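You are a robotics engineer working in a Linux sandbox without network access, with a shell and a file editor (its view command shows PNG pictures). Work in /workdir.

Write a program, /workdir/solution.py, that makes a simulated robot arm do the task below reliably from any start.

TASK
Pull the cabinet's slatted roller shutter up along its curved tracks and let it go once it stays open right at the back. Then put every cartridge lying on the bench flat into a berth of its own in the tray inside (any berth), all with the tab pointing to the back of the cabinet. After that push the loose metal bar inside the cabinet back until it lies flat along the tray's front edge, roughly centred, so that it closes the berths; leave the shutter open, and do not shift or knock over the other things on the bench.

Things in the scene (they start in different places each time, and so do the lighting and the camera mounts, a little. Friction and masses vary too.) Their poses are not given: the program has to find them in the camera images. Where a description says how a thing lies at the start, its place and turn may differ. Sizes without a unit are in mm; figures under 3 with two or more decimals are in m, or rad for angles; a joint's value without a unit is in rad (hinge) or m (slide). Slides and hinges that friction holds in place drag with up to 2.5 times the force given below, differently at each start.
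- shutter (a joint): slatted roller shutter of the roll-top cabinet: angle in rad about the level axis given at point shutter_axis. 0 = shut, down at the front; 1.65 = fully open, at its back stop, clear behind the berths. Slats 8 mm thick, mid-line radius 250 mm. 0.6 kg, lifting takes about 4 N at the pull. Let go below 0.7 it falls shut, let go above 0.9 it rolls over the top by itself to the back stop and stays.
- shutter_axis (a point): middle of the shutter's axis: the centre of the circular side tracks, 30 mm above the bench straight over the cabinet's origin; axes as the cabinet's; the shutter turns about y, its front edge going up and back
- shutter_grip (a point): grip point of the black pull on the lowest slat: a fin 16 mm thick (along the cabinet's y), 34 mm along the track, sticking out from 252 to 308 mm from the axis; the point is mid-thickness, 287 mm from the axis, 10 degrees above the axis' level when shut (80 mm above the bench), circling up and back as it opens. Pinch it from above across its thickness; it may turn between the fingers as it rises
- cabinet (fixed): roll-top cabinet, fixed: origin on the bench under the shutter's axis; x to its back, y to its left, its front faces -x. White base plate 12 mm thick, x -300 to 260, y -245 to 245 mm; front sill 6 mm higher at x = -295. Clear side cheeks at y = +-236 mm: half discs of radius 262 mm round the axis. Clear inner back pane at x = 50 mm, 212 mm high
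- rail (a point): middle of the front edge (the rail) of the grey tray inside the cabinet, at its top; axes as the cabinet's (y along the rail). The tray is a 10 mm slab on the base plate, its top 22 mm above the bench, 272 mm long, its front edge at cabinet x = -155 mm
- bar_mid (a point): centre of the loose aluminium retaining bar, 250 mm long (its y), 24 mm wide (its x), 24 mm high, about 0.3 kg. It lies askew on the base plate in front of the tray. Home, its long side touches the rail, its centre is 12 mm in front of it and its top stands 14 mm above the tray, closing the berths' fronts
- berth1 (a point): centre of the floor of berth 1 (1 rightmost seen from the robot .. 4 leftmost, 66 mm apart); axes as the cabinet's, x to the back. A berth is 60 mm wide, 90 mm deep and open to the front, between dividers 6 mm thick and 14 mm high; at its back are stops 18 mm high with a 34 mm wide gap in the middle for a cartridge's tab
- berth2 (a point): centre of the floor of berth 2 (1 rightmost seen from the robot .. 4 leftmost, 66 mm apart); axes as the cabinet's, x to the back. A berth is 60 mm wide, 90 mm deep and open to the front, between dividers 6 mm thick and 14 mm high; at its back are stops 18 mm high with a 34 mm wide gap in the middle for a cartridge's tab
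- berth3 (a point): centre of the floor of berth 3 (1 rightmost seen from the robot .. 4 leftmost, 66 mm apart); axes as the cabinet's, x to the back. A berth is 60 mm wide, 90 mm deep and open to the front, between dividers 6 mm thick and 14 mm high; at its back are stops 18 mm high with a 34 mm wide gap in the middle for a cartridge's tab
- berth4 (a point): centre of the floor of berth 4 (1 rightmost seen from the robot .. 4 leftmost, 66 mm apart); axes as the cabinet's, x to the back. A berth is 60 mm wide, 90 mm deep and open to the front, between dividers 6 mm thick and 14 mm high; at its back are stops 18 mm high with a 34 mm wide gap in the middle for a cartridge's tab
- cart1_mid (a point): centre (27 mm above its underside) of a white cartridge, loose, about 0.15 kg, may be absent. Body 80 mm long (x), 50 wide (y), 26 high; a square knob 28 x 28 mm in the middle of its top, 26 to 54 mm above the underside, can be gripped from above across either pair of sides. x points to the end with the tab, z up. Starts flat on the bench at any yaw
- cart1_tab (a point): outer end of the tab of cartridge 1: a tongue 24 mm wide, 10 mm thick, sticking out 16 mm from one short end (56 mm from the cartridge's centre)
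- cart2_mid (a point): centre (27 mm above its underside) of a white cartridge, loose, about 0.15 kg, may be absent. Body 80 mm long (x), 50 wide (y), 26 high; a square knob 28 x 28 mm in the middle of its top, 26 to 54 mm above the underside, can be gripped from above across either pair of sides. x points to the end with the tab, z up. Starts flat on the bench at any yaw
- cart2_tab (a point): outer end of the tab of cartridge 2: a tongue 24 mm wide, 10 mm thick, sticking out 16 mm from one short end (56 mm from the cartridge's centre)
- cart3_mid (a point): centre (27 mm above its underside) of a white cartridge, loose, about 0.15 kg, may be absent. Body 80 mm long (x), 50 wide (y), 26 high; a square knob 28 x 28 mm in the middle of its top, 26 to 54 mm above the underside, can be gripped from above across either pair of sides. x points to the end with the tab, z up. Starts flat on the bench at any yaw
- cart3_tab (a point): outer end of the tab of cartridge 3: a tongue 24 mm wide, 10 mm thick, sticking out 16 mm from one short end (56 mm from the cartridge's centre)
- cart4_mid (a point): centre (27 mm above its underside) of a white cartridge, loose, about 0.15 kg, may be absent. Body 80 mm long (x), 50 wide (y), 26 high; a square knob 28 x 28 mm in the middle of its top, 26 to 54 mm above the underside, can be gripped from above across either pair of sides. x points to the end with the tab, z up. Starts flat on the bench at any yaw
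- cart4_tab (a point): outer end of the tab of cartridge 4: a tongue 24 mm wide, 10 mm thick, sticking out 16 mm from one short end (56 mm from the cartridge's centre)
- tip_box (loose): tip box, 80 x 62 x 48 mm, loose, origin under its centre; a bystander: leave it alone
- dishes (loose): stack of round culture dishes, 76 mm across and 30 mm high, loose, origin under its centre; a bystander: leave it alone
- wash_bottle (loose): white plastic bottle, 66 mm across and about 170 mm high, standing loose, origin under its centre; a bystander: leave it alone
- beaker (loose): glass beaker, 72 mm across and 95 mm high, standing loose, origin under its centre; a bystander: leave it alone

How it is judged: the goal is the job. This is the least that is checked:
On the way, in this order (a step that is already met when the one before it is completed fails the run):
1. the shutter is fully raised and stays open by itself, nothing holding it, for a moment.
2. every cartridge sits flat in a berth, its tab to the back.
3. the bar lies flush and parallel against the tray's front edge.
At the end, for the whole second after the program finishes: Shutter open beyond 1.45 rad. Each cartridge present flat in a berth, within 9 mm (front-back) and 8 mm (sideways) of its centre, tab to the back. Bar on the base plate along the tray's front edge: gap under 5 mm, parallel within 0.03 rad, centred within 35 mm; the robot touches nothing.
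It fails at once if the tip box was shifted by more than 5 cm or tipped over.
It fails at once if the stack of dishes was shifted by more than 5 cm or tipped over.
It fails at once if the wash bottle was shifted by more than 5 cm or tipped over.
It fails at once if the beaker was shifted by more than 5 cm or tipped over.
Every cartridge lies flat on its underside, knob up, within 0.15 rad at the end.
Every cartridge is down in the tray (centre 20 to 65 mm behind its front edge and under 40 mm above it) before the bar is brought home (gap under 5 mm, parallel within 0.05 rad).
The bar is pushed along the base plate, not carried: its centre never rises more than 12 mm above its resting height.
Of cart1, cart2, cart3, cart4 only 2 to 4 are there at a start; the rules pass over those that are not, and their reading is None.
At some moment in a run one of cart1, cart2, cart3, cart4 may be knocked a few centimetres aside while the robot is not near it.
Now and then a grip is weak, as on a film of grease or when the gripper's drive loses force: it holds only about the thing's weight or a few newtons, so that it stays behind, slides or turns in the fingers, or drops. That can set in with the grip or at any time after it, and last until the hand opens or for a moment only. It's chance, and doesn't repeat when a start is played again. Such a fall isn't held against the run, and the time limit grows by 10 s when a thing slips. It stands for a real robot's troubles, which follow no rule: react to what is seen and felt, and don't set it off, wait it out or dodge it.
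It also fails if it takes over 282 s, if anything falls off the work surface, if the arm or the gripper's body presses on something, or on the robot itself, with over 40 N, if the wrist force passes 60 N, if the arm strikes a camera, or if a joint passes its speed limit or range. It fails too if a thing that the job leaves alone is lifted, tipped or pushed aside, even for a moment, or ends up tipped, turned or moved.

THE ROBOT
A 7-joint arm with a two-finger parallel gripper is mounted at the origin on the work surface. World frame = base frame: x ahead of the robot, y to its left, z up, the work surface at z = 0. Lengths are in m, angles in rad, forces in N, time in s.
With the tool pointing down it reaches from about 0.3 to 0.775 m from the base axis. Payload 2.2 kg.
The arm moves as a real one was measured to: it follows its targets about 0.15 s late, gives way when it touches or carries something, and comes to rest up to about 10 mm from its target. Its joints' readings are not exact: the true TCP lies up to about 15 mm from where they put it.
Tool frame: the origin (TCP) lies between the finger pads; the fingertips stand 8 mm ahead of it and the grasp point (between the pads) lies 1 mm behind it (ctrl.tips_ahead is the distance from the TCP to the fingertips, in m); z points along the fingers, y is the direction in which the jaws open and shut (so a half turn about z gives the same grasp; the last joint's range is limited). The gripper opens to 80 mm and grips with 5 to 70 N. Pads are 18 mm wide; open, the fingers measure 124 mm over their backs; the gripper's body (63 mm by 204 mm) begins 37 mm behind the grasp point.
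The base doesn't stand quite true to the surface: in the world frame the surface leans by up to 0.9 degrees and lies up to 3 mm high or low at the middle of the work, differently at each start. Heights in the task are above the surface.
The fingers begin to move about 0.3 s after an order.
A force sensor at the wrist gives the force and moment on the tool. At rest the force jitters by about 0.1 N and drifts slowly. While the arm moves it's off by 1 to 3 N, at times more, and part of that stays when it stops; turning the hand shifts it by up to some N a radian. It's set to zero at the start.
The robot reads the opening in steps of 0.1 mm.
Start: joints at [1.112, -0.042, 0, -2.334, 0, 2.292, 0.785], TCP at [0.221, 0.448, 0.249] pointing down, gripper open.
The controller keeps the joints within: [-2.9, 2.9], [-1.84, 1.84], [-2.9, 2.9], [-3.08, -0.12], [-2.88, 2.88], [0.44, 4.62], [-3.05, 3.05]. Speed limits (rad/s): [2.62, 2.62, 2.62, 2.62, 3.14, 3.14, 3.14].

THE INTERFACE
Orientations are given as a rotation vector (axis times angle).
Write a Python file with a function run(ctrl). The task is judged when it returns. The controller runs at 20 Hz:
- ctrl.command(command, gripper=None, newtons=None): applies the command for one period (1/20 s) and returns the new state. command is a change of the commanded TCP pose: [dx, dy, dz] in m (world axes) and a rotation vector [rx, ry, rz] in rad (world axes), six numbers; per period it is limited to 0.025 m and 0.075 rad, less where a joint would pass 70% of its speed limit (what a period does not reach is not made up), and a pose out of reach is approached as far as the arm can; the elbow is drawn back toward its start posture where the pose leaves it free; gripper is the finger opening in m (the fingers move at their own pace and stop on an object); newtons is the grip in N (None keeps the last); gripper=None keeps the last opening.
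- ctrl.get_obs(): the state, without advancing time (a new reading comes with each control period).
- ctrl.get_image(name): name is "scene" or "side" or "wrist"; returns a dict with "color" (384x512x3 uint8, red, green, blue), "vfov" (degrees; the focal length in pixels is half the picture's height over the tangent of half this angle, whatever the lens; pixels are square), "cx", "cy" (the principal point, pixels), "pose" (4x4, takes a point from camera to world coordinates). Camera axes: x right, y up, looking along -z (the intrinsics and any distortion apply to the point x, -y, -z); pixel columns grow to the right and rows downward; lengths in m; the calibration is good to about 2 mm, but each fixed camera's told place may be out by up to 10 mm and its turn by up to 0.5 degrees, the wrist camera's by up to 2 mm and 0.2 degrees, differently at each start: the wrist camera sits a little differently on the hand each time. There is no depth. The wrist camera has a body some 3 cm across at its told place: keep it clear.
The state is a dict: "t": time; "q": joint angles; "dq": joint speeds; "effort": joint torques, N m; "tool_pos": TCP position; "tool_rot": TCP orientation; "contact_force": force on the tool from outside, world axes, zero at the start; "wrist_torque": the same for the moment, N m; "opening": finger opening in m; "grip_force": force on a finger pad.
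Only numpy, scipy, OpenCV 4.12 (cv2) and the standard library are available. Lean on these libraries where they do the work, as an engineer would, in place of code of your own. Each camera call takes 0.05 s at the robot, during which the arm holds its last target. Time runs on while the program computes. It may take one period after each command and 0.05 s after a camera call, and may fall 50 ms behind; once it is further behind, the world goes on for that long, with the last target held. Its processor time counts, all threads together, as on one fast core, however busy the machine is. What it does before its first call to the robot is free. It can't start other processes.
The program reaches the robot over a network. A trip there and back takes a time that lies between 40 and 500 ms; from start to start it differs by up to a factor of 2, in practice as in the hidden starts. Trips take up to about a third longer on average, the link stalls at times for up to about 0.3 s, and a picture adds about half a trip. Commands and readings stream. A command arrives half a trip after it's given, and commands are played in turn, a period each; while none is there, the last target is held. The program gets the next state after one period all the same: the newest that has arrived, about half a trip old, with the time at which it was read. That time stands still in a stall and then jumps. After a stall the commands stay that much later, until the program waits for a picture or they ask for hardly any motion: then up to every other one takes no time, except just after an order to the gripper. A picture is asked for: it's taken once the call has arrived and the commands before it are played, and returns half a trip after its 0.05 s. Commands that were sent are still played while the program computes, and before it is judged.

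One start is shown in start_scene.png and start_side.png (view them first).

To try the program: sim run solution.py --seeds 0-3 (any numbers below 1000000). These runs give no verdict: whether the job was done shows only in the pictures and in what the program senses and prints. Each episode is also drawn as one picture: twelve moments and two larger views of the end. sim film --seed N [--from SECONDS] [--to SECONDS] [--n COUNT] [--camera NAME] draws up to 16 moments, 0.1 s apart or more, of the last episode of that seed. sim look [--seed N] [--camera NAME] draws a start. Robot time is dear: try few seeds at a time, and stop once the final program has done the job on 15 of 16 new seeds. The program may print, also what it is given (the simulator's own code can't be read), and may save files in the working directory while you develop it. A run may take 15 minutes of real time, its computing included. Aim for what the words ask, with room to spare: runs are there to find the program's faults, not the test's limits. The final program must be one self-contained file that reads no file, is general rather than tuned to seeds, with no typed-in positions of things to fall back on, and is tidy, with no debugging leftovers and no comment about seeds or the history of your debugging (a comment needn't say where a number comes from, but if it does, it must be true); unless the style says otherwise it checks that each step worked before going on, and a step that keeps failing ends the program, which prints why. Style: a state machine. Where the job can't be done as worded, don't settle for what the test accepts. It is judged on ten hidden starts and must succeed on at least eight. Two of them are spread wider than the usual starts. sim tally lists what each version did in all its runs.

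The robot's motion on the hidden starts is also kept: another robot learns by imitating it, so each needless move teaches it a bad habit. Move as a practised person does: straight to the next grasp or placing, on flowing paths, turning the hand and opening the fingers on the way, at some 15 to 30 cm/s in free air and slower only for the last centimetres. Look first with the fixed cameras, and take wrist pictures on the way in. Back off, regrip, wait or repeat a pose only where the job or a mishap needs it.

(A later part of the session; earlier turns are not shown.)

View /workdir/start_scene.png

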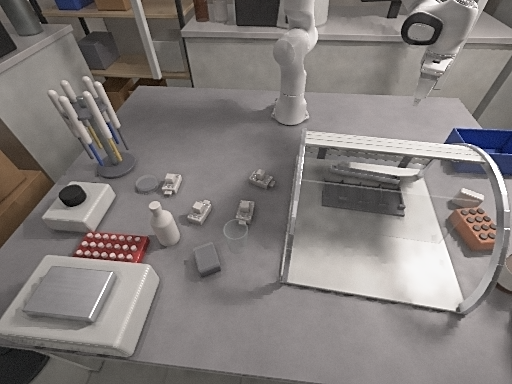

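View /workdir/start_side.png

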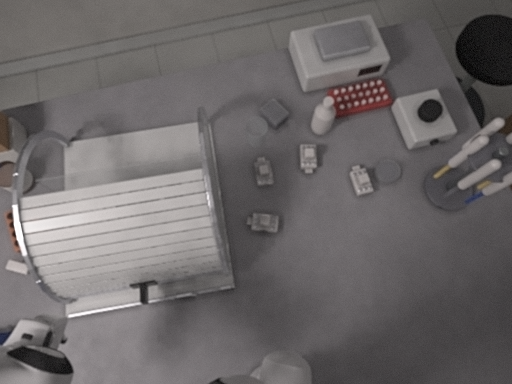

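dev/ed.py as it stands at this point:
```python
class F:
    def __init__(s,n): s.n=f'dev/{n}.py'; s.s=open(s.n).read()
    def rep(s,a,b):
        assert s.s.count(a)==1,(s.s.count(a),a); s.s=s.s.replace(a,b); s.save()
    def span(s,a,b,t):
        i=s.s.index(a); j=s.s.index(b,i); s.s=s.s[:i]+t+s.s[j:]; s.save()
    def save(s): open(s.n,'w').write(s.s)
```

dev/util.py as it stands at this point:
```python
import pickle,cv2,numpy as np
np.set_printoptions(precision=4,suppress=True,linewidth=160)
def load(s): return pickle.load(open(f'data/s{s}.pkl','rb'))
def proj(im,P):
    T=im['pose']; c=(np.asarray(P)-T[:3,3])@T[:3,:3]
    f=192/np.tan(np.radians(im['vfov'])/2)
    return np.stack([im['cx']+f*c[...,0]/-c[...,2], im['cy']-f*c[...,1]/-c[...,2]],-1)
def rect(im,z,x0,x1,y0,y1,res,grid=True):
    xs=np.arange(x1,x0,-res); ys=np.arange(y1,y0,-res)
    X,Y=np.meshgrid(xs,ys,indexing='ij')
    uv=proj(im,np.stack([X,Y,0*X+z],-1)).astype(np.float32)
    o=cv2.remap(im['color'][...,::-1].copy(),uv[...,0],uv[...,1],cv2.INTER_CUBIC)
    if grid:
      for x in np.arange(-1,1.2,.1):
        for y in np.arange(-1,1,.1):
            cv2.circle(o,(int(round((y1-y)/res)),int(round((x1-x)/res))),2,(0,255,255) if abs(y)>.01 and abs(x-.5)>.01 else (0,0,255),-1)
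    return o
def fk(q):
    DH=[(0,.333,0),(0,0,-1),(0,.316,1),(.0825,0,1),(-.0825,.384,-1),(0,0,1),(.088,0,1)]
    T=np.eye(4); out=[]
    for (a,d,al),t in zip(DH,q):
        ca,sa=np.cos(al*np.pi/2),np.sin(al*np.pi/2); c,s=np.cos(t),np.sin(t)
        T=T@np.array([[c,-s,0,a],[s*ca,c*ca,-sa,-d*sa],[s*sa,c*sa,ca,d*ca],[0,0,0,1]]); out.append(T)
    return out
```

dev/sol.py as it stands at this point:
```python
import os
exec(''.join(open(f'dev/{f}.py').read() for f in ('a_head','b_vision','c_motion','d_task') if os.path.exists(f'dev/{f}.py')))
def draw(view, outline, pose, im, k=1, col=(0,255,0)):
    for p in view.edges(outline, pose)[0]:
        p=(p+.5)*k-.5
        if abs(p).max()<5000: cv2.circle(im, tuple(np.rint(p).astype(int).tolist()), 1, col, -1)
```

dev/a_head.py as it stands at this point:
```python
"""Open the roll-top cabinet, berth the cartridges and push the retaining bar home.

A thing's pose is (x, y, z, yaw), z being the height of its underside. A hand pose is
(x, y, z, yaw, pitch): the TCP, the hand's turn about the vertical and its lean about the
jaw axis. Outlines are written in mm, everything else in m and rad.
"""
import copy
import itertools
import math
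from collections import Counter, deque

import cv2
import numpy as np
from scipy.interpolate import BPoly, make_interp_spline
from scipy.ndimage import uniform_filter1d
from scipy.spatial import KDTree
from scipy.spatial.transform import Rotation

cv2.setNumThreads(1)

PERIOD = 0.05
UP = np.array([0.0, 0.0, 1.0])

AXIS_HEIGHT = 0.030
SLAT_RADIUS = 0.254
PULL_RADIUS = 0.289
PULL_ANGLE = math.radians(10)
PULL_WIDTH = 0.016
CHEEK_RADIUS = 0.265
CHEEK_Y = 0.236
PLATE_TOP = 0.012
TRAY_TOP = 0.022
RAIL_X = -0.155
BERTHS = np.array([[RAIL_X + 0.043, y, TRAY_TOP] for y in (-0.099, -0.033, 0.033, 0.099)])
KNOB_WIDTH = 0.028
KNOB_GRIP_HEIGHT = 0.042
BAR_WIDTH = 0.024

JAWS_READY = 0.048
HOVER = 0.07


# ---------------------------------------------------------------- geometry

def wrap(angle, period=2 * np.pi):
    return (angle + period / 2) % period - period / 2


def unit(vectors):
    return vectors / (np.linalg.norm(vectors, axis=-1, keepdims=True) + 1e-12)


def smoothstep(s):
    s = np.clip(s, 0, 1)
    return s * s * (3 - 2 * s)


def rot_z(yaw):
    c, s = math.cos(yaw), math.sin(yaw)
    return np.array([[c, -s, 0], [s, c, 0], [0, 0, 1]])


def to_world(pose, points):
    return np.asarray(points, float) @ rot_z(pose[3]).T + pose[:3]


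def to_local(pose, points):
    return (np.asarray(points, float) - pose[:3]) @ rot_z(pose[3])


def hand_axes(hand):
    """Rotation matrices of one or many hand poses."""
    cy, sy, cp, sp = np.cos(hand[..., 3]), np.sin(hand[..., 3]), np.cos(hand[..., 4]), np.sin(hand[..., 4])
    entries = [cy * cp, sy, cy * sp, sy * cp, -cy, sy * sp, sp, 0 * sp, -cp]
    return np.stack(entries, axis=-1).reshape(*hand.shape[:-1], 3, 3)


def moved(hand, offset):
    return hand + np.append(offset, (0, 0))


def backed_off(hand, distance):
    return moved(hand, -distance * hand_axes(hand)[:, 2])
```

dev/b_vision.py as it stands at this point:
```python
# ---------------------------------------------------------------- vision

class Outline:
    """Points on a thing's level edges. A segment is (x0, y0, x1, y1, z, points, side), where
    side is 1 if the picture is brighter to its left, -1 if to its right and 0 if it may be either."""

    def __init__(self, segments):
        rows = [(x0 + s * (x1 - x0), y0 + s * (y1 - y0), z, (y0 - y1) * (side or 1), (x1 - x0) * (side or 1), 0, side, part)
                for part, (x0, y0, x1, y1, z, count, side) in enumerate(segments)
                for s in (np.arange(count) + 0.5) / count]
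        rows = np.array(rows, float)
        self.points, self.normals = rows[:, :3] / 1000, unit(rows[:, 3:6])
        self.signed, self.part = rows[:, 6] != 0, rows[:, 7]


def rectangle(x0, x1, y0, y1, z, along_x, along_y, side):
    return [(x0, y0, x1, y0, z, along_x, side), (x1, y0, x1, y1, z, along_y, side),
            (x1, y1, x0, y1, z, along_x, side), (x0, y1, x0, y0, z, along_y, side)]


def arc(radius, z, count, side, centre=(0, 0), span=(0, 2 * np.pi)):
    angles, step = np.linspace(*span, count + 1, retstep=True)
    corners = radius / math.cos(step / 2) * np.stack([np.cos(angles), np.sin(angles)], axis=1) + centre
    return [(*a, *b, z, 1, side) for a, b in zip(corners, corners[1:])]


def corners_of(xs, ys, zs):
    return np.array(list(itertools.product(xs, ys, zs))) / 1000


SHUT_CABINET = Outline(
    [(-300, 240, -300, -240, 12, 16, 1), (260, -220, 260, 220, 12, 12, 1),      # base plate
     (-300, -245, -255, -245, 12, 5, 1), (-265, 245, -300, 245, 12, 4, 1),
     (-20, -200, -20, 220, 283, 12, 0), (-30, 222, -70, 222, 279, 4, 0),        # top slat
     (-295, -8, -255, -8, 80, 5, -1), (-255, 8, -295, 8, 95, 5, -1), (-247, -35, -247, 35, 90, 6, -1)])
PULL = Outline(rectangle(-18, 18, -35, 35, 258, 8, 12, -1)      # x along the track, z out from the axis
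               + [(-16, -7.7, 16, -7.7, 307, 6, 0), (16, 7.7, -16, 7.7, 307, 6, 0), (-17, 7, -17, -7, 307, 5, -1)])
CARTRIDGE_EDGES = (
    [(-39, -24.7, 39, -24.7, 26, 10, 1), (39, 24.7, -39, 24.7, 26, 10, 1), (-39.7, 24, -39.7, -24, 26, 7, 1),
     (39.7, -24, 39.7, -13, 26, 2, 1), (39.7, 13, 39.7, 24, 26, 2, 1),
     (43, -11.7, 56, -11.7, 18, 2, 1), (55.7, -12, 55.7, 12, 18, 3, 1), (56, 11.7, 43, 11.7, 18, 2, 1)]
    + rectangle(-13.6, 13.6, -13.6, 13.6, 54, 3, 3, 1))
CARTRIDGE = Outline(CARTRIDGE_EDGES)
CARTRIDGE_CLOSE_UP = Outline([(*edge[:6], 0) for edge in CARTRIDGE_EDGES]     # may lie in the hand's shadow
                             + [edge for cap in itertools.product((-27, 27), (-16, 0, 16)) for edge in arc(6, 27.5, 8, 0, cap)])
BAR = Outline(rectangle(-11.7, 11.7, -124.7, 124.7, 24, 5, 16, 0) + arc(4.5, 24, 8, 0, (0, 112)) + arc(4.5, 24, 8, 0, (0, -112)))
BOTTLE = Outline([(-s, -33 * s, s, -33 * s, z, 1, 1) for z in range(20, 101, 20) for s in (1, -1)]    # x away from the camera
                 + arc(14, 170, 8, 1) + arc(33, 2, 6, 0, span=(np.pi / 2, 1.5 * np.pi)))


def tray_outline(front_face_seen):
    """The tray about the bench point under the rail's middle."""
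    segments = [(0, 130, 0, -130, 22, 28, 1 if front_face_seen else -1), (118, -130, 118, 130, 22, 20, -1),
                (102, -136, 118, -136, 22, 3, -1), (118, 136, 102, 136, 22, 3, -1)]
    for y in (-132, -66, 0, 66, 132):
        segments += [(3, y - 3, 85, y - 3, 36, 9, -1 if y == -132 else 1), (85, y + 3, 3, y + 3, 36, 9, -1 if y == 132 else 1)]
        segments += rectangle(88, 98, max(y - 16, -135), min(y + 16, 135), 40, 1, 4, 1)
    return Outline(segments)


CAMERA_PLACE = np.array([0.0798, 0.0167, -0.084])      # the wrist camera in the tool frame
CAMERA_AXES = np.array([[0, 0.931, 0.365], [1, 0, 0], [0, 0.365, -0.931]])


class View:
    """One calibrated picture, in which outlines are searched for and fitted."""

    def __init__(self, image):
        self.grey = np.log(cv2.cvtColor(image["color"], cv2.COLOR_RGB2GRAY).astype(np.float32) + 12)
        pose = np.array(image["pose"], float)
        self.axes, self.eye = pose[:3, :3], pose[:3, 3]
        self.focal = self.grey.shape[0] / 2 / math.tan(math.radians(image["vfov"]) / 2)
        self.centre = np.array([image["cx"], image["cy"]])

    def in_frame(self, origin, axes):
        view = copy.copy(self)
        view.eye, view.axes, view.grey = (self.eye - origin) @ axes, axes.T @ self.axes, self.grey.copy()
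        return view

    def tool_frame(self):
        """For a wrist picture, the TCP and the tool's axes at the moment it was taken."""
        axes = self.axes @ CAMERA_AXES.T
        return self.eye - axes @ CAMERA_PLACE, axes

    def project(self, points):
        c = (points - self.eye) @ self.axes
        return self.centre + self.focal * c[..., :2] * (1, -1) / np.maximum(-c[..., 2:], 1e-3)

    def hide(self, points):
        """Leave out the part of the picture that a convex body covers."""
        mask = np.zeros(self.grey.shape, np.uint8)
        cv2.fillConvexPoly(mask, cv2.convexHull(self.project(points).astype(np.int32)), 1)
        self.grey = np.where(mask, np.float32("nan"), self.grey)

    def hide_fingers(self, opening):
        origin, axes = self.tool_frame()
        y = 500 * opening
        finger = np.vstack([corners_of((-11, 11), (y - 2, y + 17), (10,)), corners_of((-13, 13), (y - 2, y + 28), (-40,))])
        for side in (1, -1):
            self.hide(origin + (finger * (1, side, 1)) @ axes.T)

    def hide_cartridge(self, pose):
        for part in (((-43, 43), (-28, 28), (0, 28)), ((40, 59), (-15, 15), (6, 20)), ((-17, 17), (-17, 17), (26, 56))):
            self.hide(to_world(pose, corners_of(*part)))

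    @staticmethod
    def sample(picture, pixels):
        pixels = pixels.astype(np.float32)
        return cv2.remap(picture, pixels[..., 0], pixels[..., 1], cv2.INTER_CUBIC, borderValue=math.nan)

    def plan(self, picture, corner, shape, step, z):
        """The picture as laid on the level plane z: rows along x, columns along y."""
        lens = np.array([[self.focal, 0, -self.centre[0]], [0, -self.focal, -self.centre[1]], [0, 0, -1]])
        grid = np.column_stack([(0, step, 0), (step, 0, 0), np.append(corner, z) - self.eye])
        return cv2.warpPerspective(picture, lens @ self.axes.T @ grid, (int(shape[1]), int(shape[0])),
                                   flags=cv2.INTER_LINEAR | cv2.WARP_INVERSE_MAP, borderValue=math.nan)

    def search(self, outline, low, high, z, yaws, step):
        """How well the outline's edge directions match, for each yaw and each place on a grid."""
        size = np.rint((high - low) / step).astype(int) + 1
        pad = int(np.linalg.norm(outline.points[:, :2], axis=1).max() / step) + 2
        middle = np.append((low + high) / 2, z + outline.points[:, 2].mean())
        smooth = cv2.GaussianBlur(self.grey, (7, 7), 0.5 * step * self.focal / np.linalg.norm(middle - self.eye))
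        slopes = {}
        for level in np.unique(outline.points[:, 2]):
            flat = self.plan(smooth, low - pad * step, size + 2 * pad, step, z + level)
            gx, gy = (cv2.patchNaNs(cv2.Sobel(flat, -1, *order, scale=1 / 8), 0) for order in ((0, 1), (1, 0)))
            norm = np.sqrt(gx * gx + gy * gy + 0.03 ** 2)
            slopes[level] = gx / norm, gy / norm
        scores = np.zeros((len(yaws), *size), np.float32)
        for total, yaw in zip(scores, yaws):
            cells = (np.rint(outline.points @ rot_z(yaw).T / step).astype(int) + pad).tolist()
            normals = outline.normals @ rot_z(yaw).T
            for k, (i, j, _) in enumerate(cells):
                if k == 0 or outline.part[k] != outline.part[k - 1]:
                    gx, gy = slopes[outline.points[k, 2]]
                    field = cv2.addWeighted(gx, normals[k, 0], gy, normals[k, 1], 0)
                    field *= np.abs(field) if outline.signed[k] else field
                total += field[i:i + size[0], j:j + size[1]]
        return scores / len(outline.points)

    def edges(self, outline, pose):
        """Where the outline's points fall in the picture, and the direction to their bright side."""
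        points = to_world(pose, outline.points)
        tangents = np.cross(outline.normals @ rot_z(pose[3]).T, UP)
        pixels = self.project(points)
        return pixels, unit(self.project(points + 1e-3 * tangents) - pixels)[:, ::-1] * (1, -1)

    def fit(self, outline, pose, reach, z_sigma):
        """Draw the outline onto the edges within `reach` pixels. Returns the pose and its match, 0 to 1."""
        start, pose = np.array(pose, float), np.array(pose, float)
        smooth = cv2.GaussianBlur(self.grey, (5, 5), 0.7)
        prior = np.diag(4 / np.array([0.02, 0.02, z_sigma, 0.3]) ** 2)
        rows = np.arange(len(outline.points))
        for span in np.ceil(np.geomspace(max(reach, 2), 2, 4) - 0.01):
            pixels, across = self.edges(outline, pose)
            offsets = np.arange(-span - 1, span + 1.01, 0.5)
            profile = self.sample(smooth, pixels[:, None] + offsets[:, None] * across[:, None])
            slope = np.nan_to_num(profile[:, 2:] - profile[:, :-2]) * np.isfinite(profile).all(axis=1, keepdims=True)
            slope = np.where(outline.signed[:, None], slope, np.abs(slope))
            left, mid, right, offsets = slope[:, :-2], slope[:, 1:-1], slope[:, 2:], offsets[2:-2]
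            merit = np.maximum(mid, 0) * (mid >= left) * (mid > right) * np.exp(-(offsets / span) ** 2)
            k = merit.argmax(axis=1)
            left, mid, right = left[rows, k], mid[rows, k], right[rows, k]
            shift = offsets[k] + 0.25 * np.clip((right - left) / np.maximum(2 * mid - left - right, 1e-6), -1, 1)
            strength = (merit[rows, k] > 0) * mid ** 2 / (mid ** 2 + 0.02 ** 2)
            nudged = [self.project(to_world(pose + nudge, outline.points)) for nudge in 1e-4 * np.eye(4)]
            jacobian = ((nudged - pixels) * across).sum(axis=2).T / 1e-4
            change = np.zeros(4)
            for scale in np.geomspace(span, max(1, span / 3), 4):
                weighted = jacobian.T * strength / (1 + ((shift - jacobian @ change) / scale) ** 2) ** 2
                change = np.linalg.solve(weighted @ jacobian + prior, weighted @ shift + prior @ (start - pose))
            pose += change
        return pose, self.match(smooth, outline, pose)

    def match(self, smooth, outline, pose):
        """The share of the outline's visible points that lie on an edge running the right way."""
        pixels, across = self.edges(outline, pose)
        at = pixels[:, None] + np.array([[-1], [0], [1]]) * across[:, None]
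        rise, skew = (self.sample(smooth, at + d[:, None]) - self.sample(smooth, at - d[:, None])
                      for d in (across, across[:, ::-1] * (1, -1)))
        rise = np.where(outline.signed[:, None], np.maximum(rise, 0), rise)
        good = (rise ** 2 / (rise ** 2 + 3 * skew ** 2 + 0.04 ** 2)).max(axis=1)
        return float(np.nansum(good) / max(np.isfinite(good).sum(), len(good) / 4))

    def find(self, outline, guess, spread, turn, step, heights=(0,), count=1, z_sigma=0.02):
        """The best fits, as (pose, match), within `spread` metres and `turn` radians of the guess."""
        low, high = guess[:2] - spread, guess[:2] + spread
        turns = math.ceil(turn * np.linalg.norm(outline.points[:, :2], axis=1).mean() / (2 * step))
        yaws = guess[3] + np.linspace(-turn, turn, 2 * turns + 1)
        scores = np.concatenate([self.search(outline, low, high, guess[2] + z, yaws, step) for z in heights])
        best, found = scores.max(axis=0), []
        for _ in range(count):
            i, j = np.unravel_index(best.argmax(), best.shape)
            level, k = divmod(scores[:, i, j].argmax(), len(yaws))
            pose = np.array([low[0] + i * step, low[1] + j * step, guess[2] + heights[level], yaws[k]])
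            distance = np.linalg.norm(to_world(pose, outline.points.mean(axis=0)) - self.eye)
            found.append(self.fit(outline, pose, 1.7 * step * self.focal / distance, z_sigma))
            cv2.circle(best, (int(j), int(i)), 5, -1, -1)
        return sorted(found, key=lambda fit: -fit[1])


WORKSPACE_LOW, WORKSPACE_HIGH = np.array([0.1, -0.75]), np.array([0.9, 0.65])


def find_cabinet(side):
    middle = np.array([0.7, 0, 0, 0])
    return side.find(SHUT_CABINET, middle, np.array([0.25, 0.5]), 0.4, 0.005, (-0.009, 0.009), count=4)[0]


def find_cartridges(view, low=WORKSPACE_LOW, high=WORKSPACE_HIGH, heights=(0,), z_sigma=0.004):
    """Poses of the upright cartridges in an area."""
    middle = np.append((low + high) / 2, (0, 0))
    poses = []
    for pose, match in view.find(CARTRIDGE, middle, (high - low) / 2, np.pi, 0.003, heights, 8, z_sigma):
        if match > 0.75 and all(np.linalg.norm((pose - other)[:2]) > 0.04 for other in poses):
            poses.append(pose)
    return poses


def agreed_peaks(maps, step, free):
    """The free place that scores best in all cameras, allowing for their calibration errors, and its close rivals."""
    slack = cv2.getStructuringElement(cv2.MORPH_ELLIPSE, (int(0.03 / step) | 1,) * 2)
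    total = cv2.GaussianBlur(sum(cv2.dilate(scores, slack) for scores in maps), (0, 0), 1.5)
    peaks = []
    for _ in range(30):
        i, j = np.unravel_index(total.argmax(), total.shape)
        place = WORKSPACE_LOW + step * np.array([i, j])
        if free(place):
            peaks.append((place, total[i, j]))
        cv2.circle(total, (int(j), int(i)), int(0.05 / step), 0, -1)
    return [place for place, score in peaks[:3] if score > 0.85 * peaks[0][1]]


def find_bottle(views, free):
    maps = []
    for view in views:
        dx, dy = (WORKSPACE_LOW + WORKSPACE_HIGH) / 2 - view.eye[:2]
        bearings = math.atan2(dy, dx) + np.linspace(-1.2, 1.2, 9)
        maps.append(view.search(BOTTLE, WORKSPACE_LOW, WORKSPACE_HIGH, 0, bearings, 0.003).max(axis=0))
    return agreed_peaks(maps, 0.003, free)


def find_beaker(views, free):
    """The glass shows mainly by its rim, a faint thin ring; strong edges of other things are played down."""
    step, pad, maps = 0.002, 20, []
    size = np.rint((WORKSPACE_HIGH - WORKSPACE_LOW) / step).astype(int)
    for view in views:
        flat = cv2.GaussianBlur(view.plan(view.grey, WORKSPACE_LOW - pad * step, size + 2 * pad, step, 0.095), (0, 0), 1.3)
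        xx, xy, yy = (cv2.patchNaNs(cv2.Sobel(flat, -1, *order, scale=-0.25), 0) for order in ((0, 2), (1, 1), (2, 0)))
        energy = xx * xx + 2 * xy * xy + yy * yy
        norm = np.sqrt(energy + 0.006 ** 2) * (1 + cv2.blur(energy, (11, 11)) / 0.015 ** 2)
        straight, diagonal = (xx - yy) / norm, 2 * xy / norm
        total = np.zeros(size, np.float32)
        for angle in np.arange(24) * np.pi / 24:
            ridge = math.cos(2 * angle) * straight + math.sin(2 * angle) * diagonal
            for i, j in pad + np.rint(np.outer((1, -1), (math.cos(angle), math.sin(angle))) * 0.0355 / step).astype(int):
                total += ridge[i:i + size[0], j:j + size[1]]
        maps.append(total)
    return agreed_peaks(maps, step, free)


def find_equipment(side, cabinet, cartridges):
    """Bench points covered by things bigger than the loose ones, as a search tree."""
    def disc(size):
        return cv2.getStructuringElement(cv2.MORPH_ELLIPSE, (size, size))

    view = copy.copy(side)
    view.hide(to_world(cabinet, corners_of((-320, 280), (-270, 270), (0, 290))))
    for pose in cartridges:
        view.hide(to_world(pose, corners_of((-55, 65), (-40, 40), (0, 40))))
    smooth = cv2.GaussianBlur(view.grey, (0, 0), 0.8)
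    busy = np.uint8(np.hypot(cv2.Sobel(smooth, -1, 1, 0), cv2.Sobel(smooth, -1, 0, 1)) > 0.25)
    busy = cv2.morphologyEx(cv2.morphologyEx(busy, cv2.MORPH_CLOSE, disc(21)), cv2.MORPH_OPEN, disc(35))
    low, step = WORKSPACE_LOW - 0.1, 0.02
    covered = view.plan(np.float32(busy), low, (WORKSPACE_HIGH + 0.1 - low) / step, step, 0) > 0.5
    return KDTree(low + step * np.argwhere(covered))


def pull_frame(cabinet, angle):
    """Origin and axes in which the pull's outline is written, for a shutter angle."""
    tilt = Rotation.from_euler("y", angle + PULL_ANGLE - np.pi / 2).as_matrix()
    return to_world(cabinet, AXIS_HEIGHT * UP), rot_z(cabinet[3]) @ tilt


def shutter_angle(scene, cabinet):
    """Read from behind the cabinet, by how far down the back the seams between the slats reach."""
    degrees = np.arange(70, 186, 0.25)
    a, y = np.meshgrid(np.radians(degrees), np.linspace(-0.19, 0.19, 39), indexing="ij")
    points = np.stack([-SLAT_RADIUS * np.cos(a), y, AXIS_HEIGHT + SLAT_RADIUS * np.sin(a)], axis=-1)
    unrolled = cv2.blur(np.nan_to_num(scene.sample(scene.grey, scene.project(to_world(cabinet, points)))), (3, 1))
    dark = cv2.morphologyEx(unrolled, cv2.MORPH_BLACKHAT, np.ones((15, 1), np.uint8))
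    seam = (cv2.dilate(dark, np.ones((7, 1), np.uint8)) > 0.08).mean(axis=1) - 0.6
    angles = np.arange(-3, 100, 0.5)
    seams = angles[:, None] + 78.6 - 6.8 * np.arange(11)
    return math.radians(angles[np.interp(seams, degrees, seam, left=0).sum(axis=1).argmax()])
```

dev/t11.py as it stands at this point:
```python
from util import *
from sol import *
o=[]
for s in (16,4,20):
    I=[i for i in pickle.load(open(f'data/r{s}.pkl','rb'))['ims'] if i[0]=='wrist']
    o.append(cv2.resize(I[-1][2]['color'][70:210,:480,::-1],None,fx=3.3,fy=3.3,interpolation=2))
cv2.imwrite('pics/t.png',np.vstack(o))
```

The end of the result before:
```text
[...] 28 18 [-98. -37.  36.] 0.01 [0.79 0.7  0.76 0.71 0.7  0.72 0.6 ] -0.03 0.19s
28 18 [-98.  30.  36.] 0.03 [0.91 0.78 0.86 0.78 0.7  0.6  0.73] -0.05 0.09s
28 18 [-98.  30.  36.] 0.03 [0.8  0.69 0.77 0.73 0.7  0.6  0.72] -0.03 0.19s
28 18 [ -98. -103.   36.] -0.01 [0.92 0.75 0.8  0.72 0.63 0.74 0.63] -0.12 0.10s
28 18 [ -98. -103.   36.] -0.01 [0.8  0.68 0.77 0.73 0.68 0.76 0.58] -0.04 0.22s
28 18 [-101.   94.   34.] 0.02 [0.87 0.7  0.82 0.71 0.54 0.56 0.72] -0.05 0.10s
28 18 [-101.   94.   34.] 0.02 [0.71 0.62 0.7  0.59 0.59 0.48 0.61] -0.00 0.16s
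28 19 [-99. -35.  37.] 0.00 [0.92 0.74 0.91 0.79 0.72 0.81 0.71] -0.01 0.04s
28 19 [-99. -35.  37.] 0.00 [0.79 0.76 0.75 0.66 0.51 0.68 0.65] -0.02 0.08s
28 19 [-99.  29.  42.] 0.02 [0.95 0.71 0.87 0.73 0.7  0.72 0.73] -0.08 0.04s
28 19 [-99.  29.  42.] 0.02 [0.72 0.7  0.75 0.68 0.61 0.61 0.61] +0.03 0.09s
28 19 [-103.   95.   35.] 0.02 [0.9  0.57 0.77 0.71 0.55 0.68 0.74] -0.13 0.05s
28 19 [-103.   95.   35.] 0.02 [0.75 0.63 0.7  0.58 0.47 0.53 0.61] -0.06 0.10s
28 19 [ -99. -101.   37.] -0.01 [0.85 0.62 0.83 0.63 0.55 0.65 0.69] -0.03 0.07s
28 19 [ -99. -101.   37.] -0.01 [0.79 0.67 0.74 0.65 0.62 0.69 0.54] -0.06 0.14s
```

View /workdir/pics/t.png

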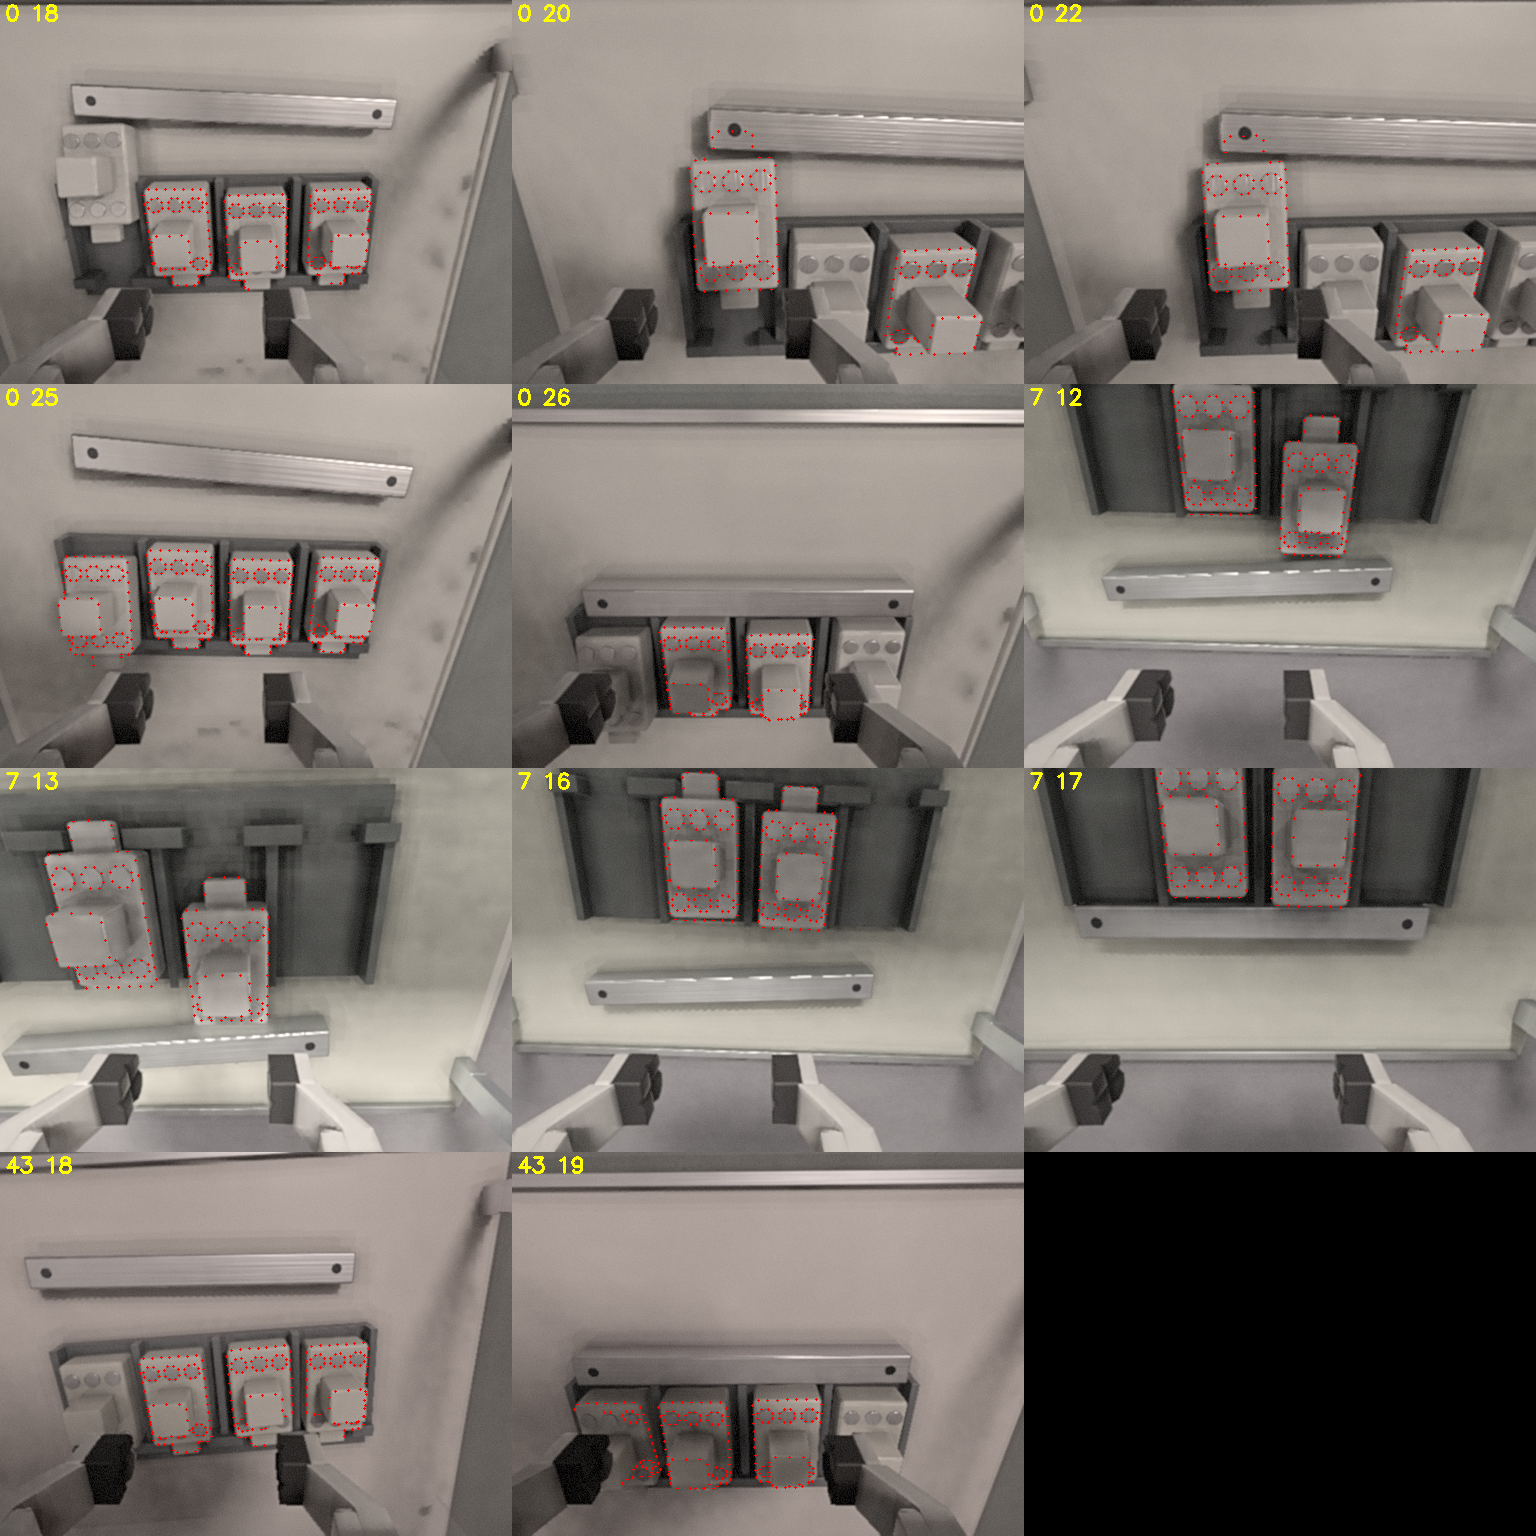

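```bash
cd /workdir && cat > dev/e1.py <<'E'
from ed import F
a=F('a_head'); b=F('b_vision'); c=F('c_motion'); d=F('d_task')
a.rep("RAIL_X + 0.044, y","RAIL_X + 0.045, y")
a.rep("KNOB_WIDTH = 0.028\n","SHORT_OF_CENTRE = 0.002      # cartridges are set down this far toward a berth's open front\nKNOB_WIDTH = 0.028\n")
b.rep('''def agreed_peaks(''','''def examine_cartridge(view, guess, spread, turns=(0, np.pi)):
    """Fit a cartridge from close by, where it may lie either way round or tilted over an edge. Returns its match and
    the upright pose with the knob in the same place, followed by the tilt about x and y."""
    def attempt(turn, tilt):
        heading = rot_z(guess[3] + turn)
        knob, axes = guess[:3] + KNOB_GRIP_HEIGHT * UP, heading @ Rotation.from_rotvec(tilt).as_matrix()
        local, pose = view.in_frame(knob, axes), np.append(-KNOB_GRIP_HEIGHT * UP, 0)
        pose, match = local.find(local.visible(CARTRIDGE, pose, [pose]), pose, spread, 0.15, 0.002, (-0.01, 0, 0.01))[0]
        pose, fine_match = local.fit(local.visible(CARTRIDGE_CLOSE_UP, pose, [pose]), pose, 3, 0.01)
        place = knob + axes @ pose[:3] + KNOB_GRIP_HEIGHT * (axes[:, 2] - UP)
        return np.array([*place, guess[3] + turn + pose[3], *(heading @ tilt)[:2]]), (match + fine_match) / 2

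    best = attempt(0, (0, 0, 0))
    if best[1] < 0.8:
        tilts = (0, 0, 0), (0, 0.22, 0), (0, -0.22, 0), (0.27, 0, 0), (-0.27, 0, 0)
        rival = max((attempt(turn, tilt) for turn in turns for tilt in tilts if turn or any(tilt)), key=lambda fit: fit[1])
        if rival[1] > best[1] + 0.06:
            return rival
    return best


def agreed_peaks(''')
b.rep("Returns its match and\n    the upright pose with the knob in the same place, followed by the tilt about x and y.","Returns the upright\n    pose that has the knob in the same place, extended by the tilt about x and y, and the match.")
E
python dev/e1.py; cat > dev/t21.py <<'E'
from util import *
from sol import *
import sys,time
np.set_printoptions(precision=2,suppress=True,linewidth=200)
for s in sys.argv[1:]:
    d=pickle.load(open(f'data/r{s}.pkl','rb')); I=d['ims']; cab=find_cabinet(View(I[0][2]))[0]; me=WristView(load(s)['wrist'],np.zeros(3)).measure_mount_error()
    for k,i in enumerate(I):
        p=to_local(cab,i[3]['tool_pos'])
        if i[0]=='wrist' and i[3]['t']>12 and .04<i[3]['opening']<.07:
            v=WristView(i[2],me); v.hide_fingers(i[3]['opening']); c=to_world(cab,BERTHS.mean(0)) if p[2]>.17 else v.tcp
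            t0=time.time();out=[]
            for P in find_cartridges(v,c[:2]-.15,c[:2]+.15,cab[2]+np.array([0,.014,.028]),.01,.35):
                Q,m=examine_cartridge(v,P,.012)
                out.append('%s %.2f %s m%.2f'%(np.round(to_local(cab,Q[:3])*1e3).astype(int),wrap(Q[3]-cab[3]),Q[4:] if Q[4:].any() else '',m) if m>.55 else '(%.2f)'%m)
            print(s,k,'%.1fs'%(time.time()-t0),' | '.join(out))
E
python dev/t21.py 0 7 43 3 4 16 20 33 44 28
```

```text
0 6 0.2s [-310 -451   11] -1.27  m0.84
0 9 0.2s [ -41 -512   11] -3.04  m0.87 | [-169 -595   12] -1.63  m0.82
0 12 0.2s [ -77 -345   13] -1.23  m0.83
0 15 0.2s [ -38 -512   14] -3.04  m0.81
0 18 0.7s [-97  24  43] 0.03  m0.90 | [-99  93  39] 0.03  m0.87 | [-101  -40   42] 0.01  m0.88 | (0.46) | [-154 -101   38] 0.03 [ 0.   -0.22] m0.85 | (0.42)
0 20 0.5s [-99  24  38] 0.05  m0.81 | [-157 -101   36] 0.03 [ 0.   -0.22] m0.82 | (0.46)
0 22 0.5s [-99  24  38] 0.05  m0.82 | [-157 -101   36] 0.03 [-0.   -0.22] m0.83 | (0.42)
0 25 0.7s [-97  24  43] 0.03  m0.88 | [-108  -37   52] -0.01  m0.74 | [-100   93   39] 0.03  m0.89 | [ -98 -104   50] 0.03 [-0.03 -0.22] m0.78 | (0.54)
7 6 0.2s [-124 -400    1] -2.01  m0.84
7 9 0.2s [  87 -525    4] 2.77  m0.86
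7 12 0.5s [-127  -44   31] -0.00  m0.86 | [-96  24  37] 0.02  m0.73 | (0.37)
7 13 0.7s [-128  -45   30] 0.01  m0.72 | [-96  25  31] 0.02  m0.72 | (0.42)
7 16 0.7s [-101  -40   32] -0.01  m0.83 | [-96  25  37] 0.02  m0.76 | (0.37) | (0.37)
43 5 0.2s [-157 -432   12] 2.53  m0.86 | [ -24 -354   13] -1.71  m0.82
43 8 0.5s [-336 -469   10] 0.64  m0.79 | [-280 -610   16] 2.87  m0.80
43 11 0.2s [-238 -634   14] 2.86  m0.82
43 14 0.3s [ -19 -355   11] -1.74  m0.81 | (0.36)
43 18 0.5s [-109   36   36] 0.03  m0.88 | [-107   99   31] 0.01  m0.87 | [-105  -34   34] 0.01  m0.86 | (0.48) | (0.41)
3 5 0.3s [-193 -507    9] -0.35  m0.85 | [-118 -449    7] 2.70  m0.87 | [-262 -406   15] 3.05  m0.70
3 9 0.2s [-276 -581    5] -1.96  m0.86
3 13 0.2s [-117 -449   11] 2.70  m0.84
3 17 0.5s [-256 -400    7] 3.07  m0.79 | (0.35)
3 21 0.2s [-103   31   32] 0.02  m0.88 | [-106  -29   36] -0.00  m0.89 | [-103   95   34] 0.02  m0.90 | [-107 -103   33] 0.01  m0.86
4 5 0.6s [-133 -522   14] -1.64  m0.75 | [   5 -433   17] 3.02 [-0.04 -0.22] m0.86 | (0.35)
4 8 0.4s [   9 -435   13] 3.01  m0.86 | [   5 -339   10] -0.53  m0.79
4 11 0.2s [-245 -677   13] 2.89  m0.85
4 12 0.1s 
4 13 0.3s [-232 -685   13] 2.92  m0.79
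4 16 0.1s [   7 -337   11] -0.52  m0.85
4 19 0.4s [-94 -36  35] 0.01  m0.84 | [-97  30  33] -0.01  m0.79 | [ -92 -103   34] 0.00  m0.84 | [-94  95  33] 0.02  m0.80
16 5 0.1s [-183 -398    9] -0.95  m0.82 | [-208 -505    9] -0.39  m0.86
16 8 0.3s [-183 -400    8] -0.96  m0.78
16 12 0.2s [ -30 -348   10] -2.58  m0.84
16 16 0.5s [-110  -36   31] 0.01  m0.86 | [-106   36   35] -0.03  m0.78 | (0.34)
20 5 0.2s [-153 -690   15] -2.67  m0.85 | [-234 -646   10] -2.36  m0.85
20 8 0.2s [-219 -819   19] 1.46  m0.85
20 12 0.3s [-154 -694   15] -2.66  m0.77
20 15 0.3s [-101  -32   32] 0.01  m0.87 | [-102  -97   32] -0.01  m0.91 | [-103   34   29] 0.02  m0.82 | (0.42)
33 5 0.2s [-240 -560   15] 2.76  m0.81 | [-115 -631   14] -1.33  m0.81
33 8 0.2s [-240 -560   12] 2.77  m0.83
33 11 0.5s [  -3 -343   10] 0.19  m0.83 | (0.36) | (0.32)
33 14 0.5s [-96 -34  34] 0.01  m0.85 | [-96  32  32] 0.02  m0.82 | [-99  94  33] 0.01  m0.83 | (0.38) | (0.35)
44 6 0.3s [-360 -544   15] -0.62  m0.84 | [-203 -445   12] -2.46  m0.78
44 9 0.3s [-199 -448   13] -2.50  m0.86 | [-156 -349   15] 0.04 [ 0.04 -0.22] m0.70
44 12 0.2s [-151 -347   12] 0.09  m0.83 | [ -20 -292   14] -2.92  m0.82
44 15 0.4s [ -18 -294   12] -2.90  m0.77 | (0.27)
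44 18 0.4s [-101  -35   33] -0.01  m0.89 | [-101  -95   33] -0.03  m0.90 | [-102   34   29] 0.01  m0.89 | [-101   98   29] 0.01  m0.88 | (0.36)
28 6 0.2s [-121 -712   12] -1.34  m0.83
28 9 0.2s [  12 -518   15] 0.52  m0.88
28 12 0.2s [-225 -551    9] -2.30  m0.88
28 15 0.2s [  86 -397   16] 3.08  m0.86
28 18 0.7s [-98 -37  39] 0.01  m0.85 | [-99  30  37] 0.03  m0.79 | [ -98 -103   37] -0.01  m0.86 | [-102   92   37] 0.02  m0.80 | (0.38)
```

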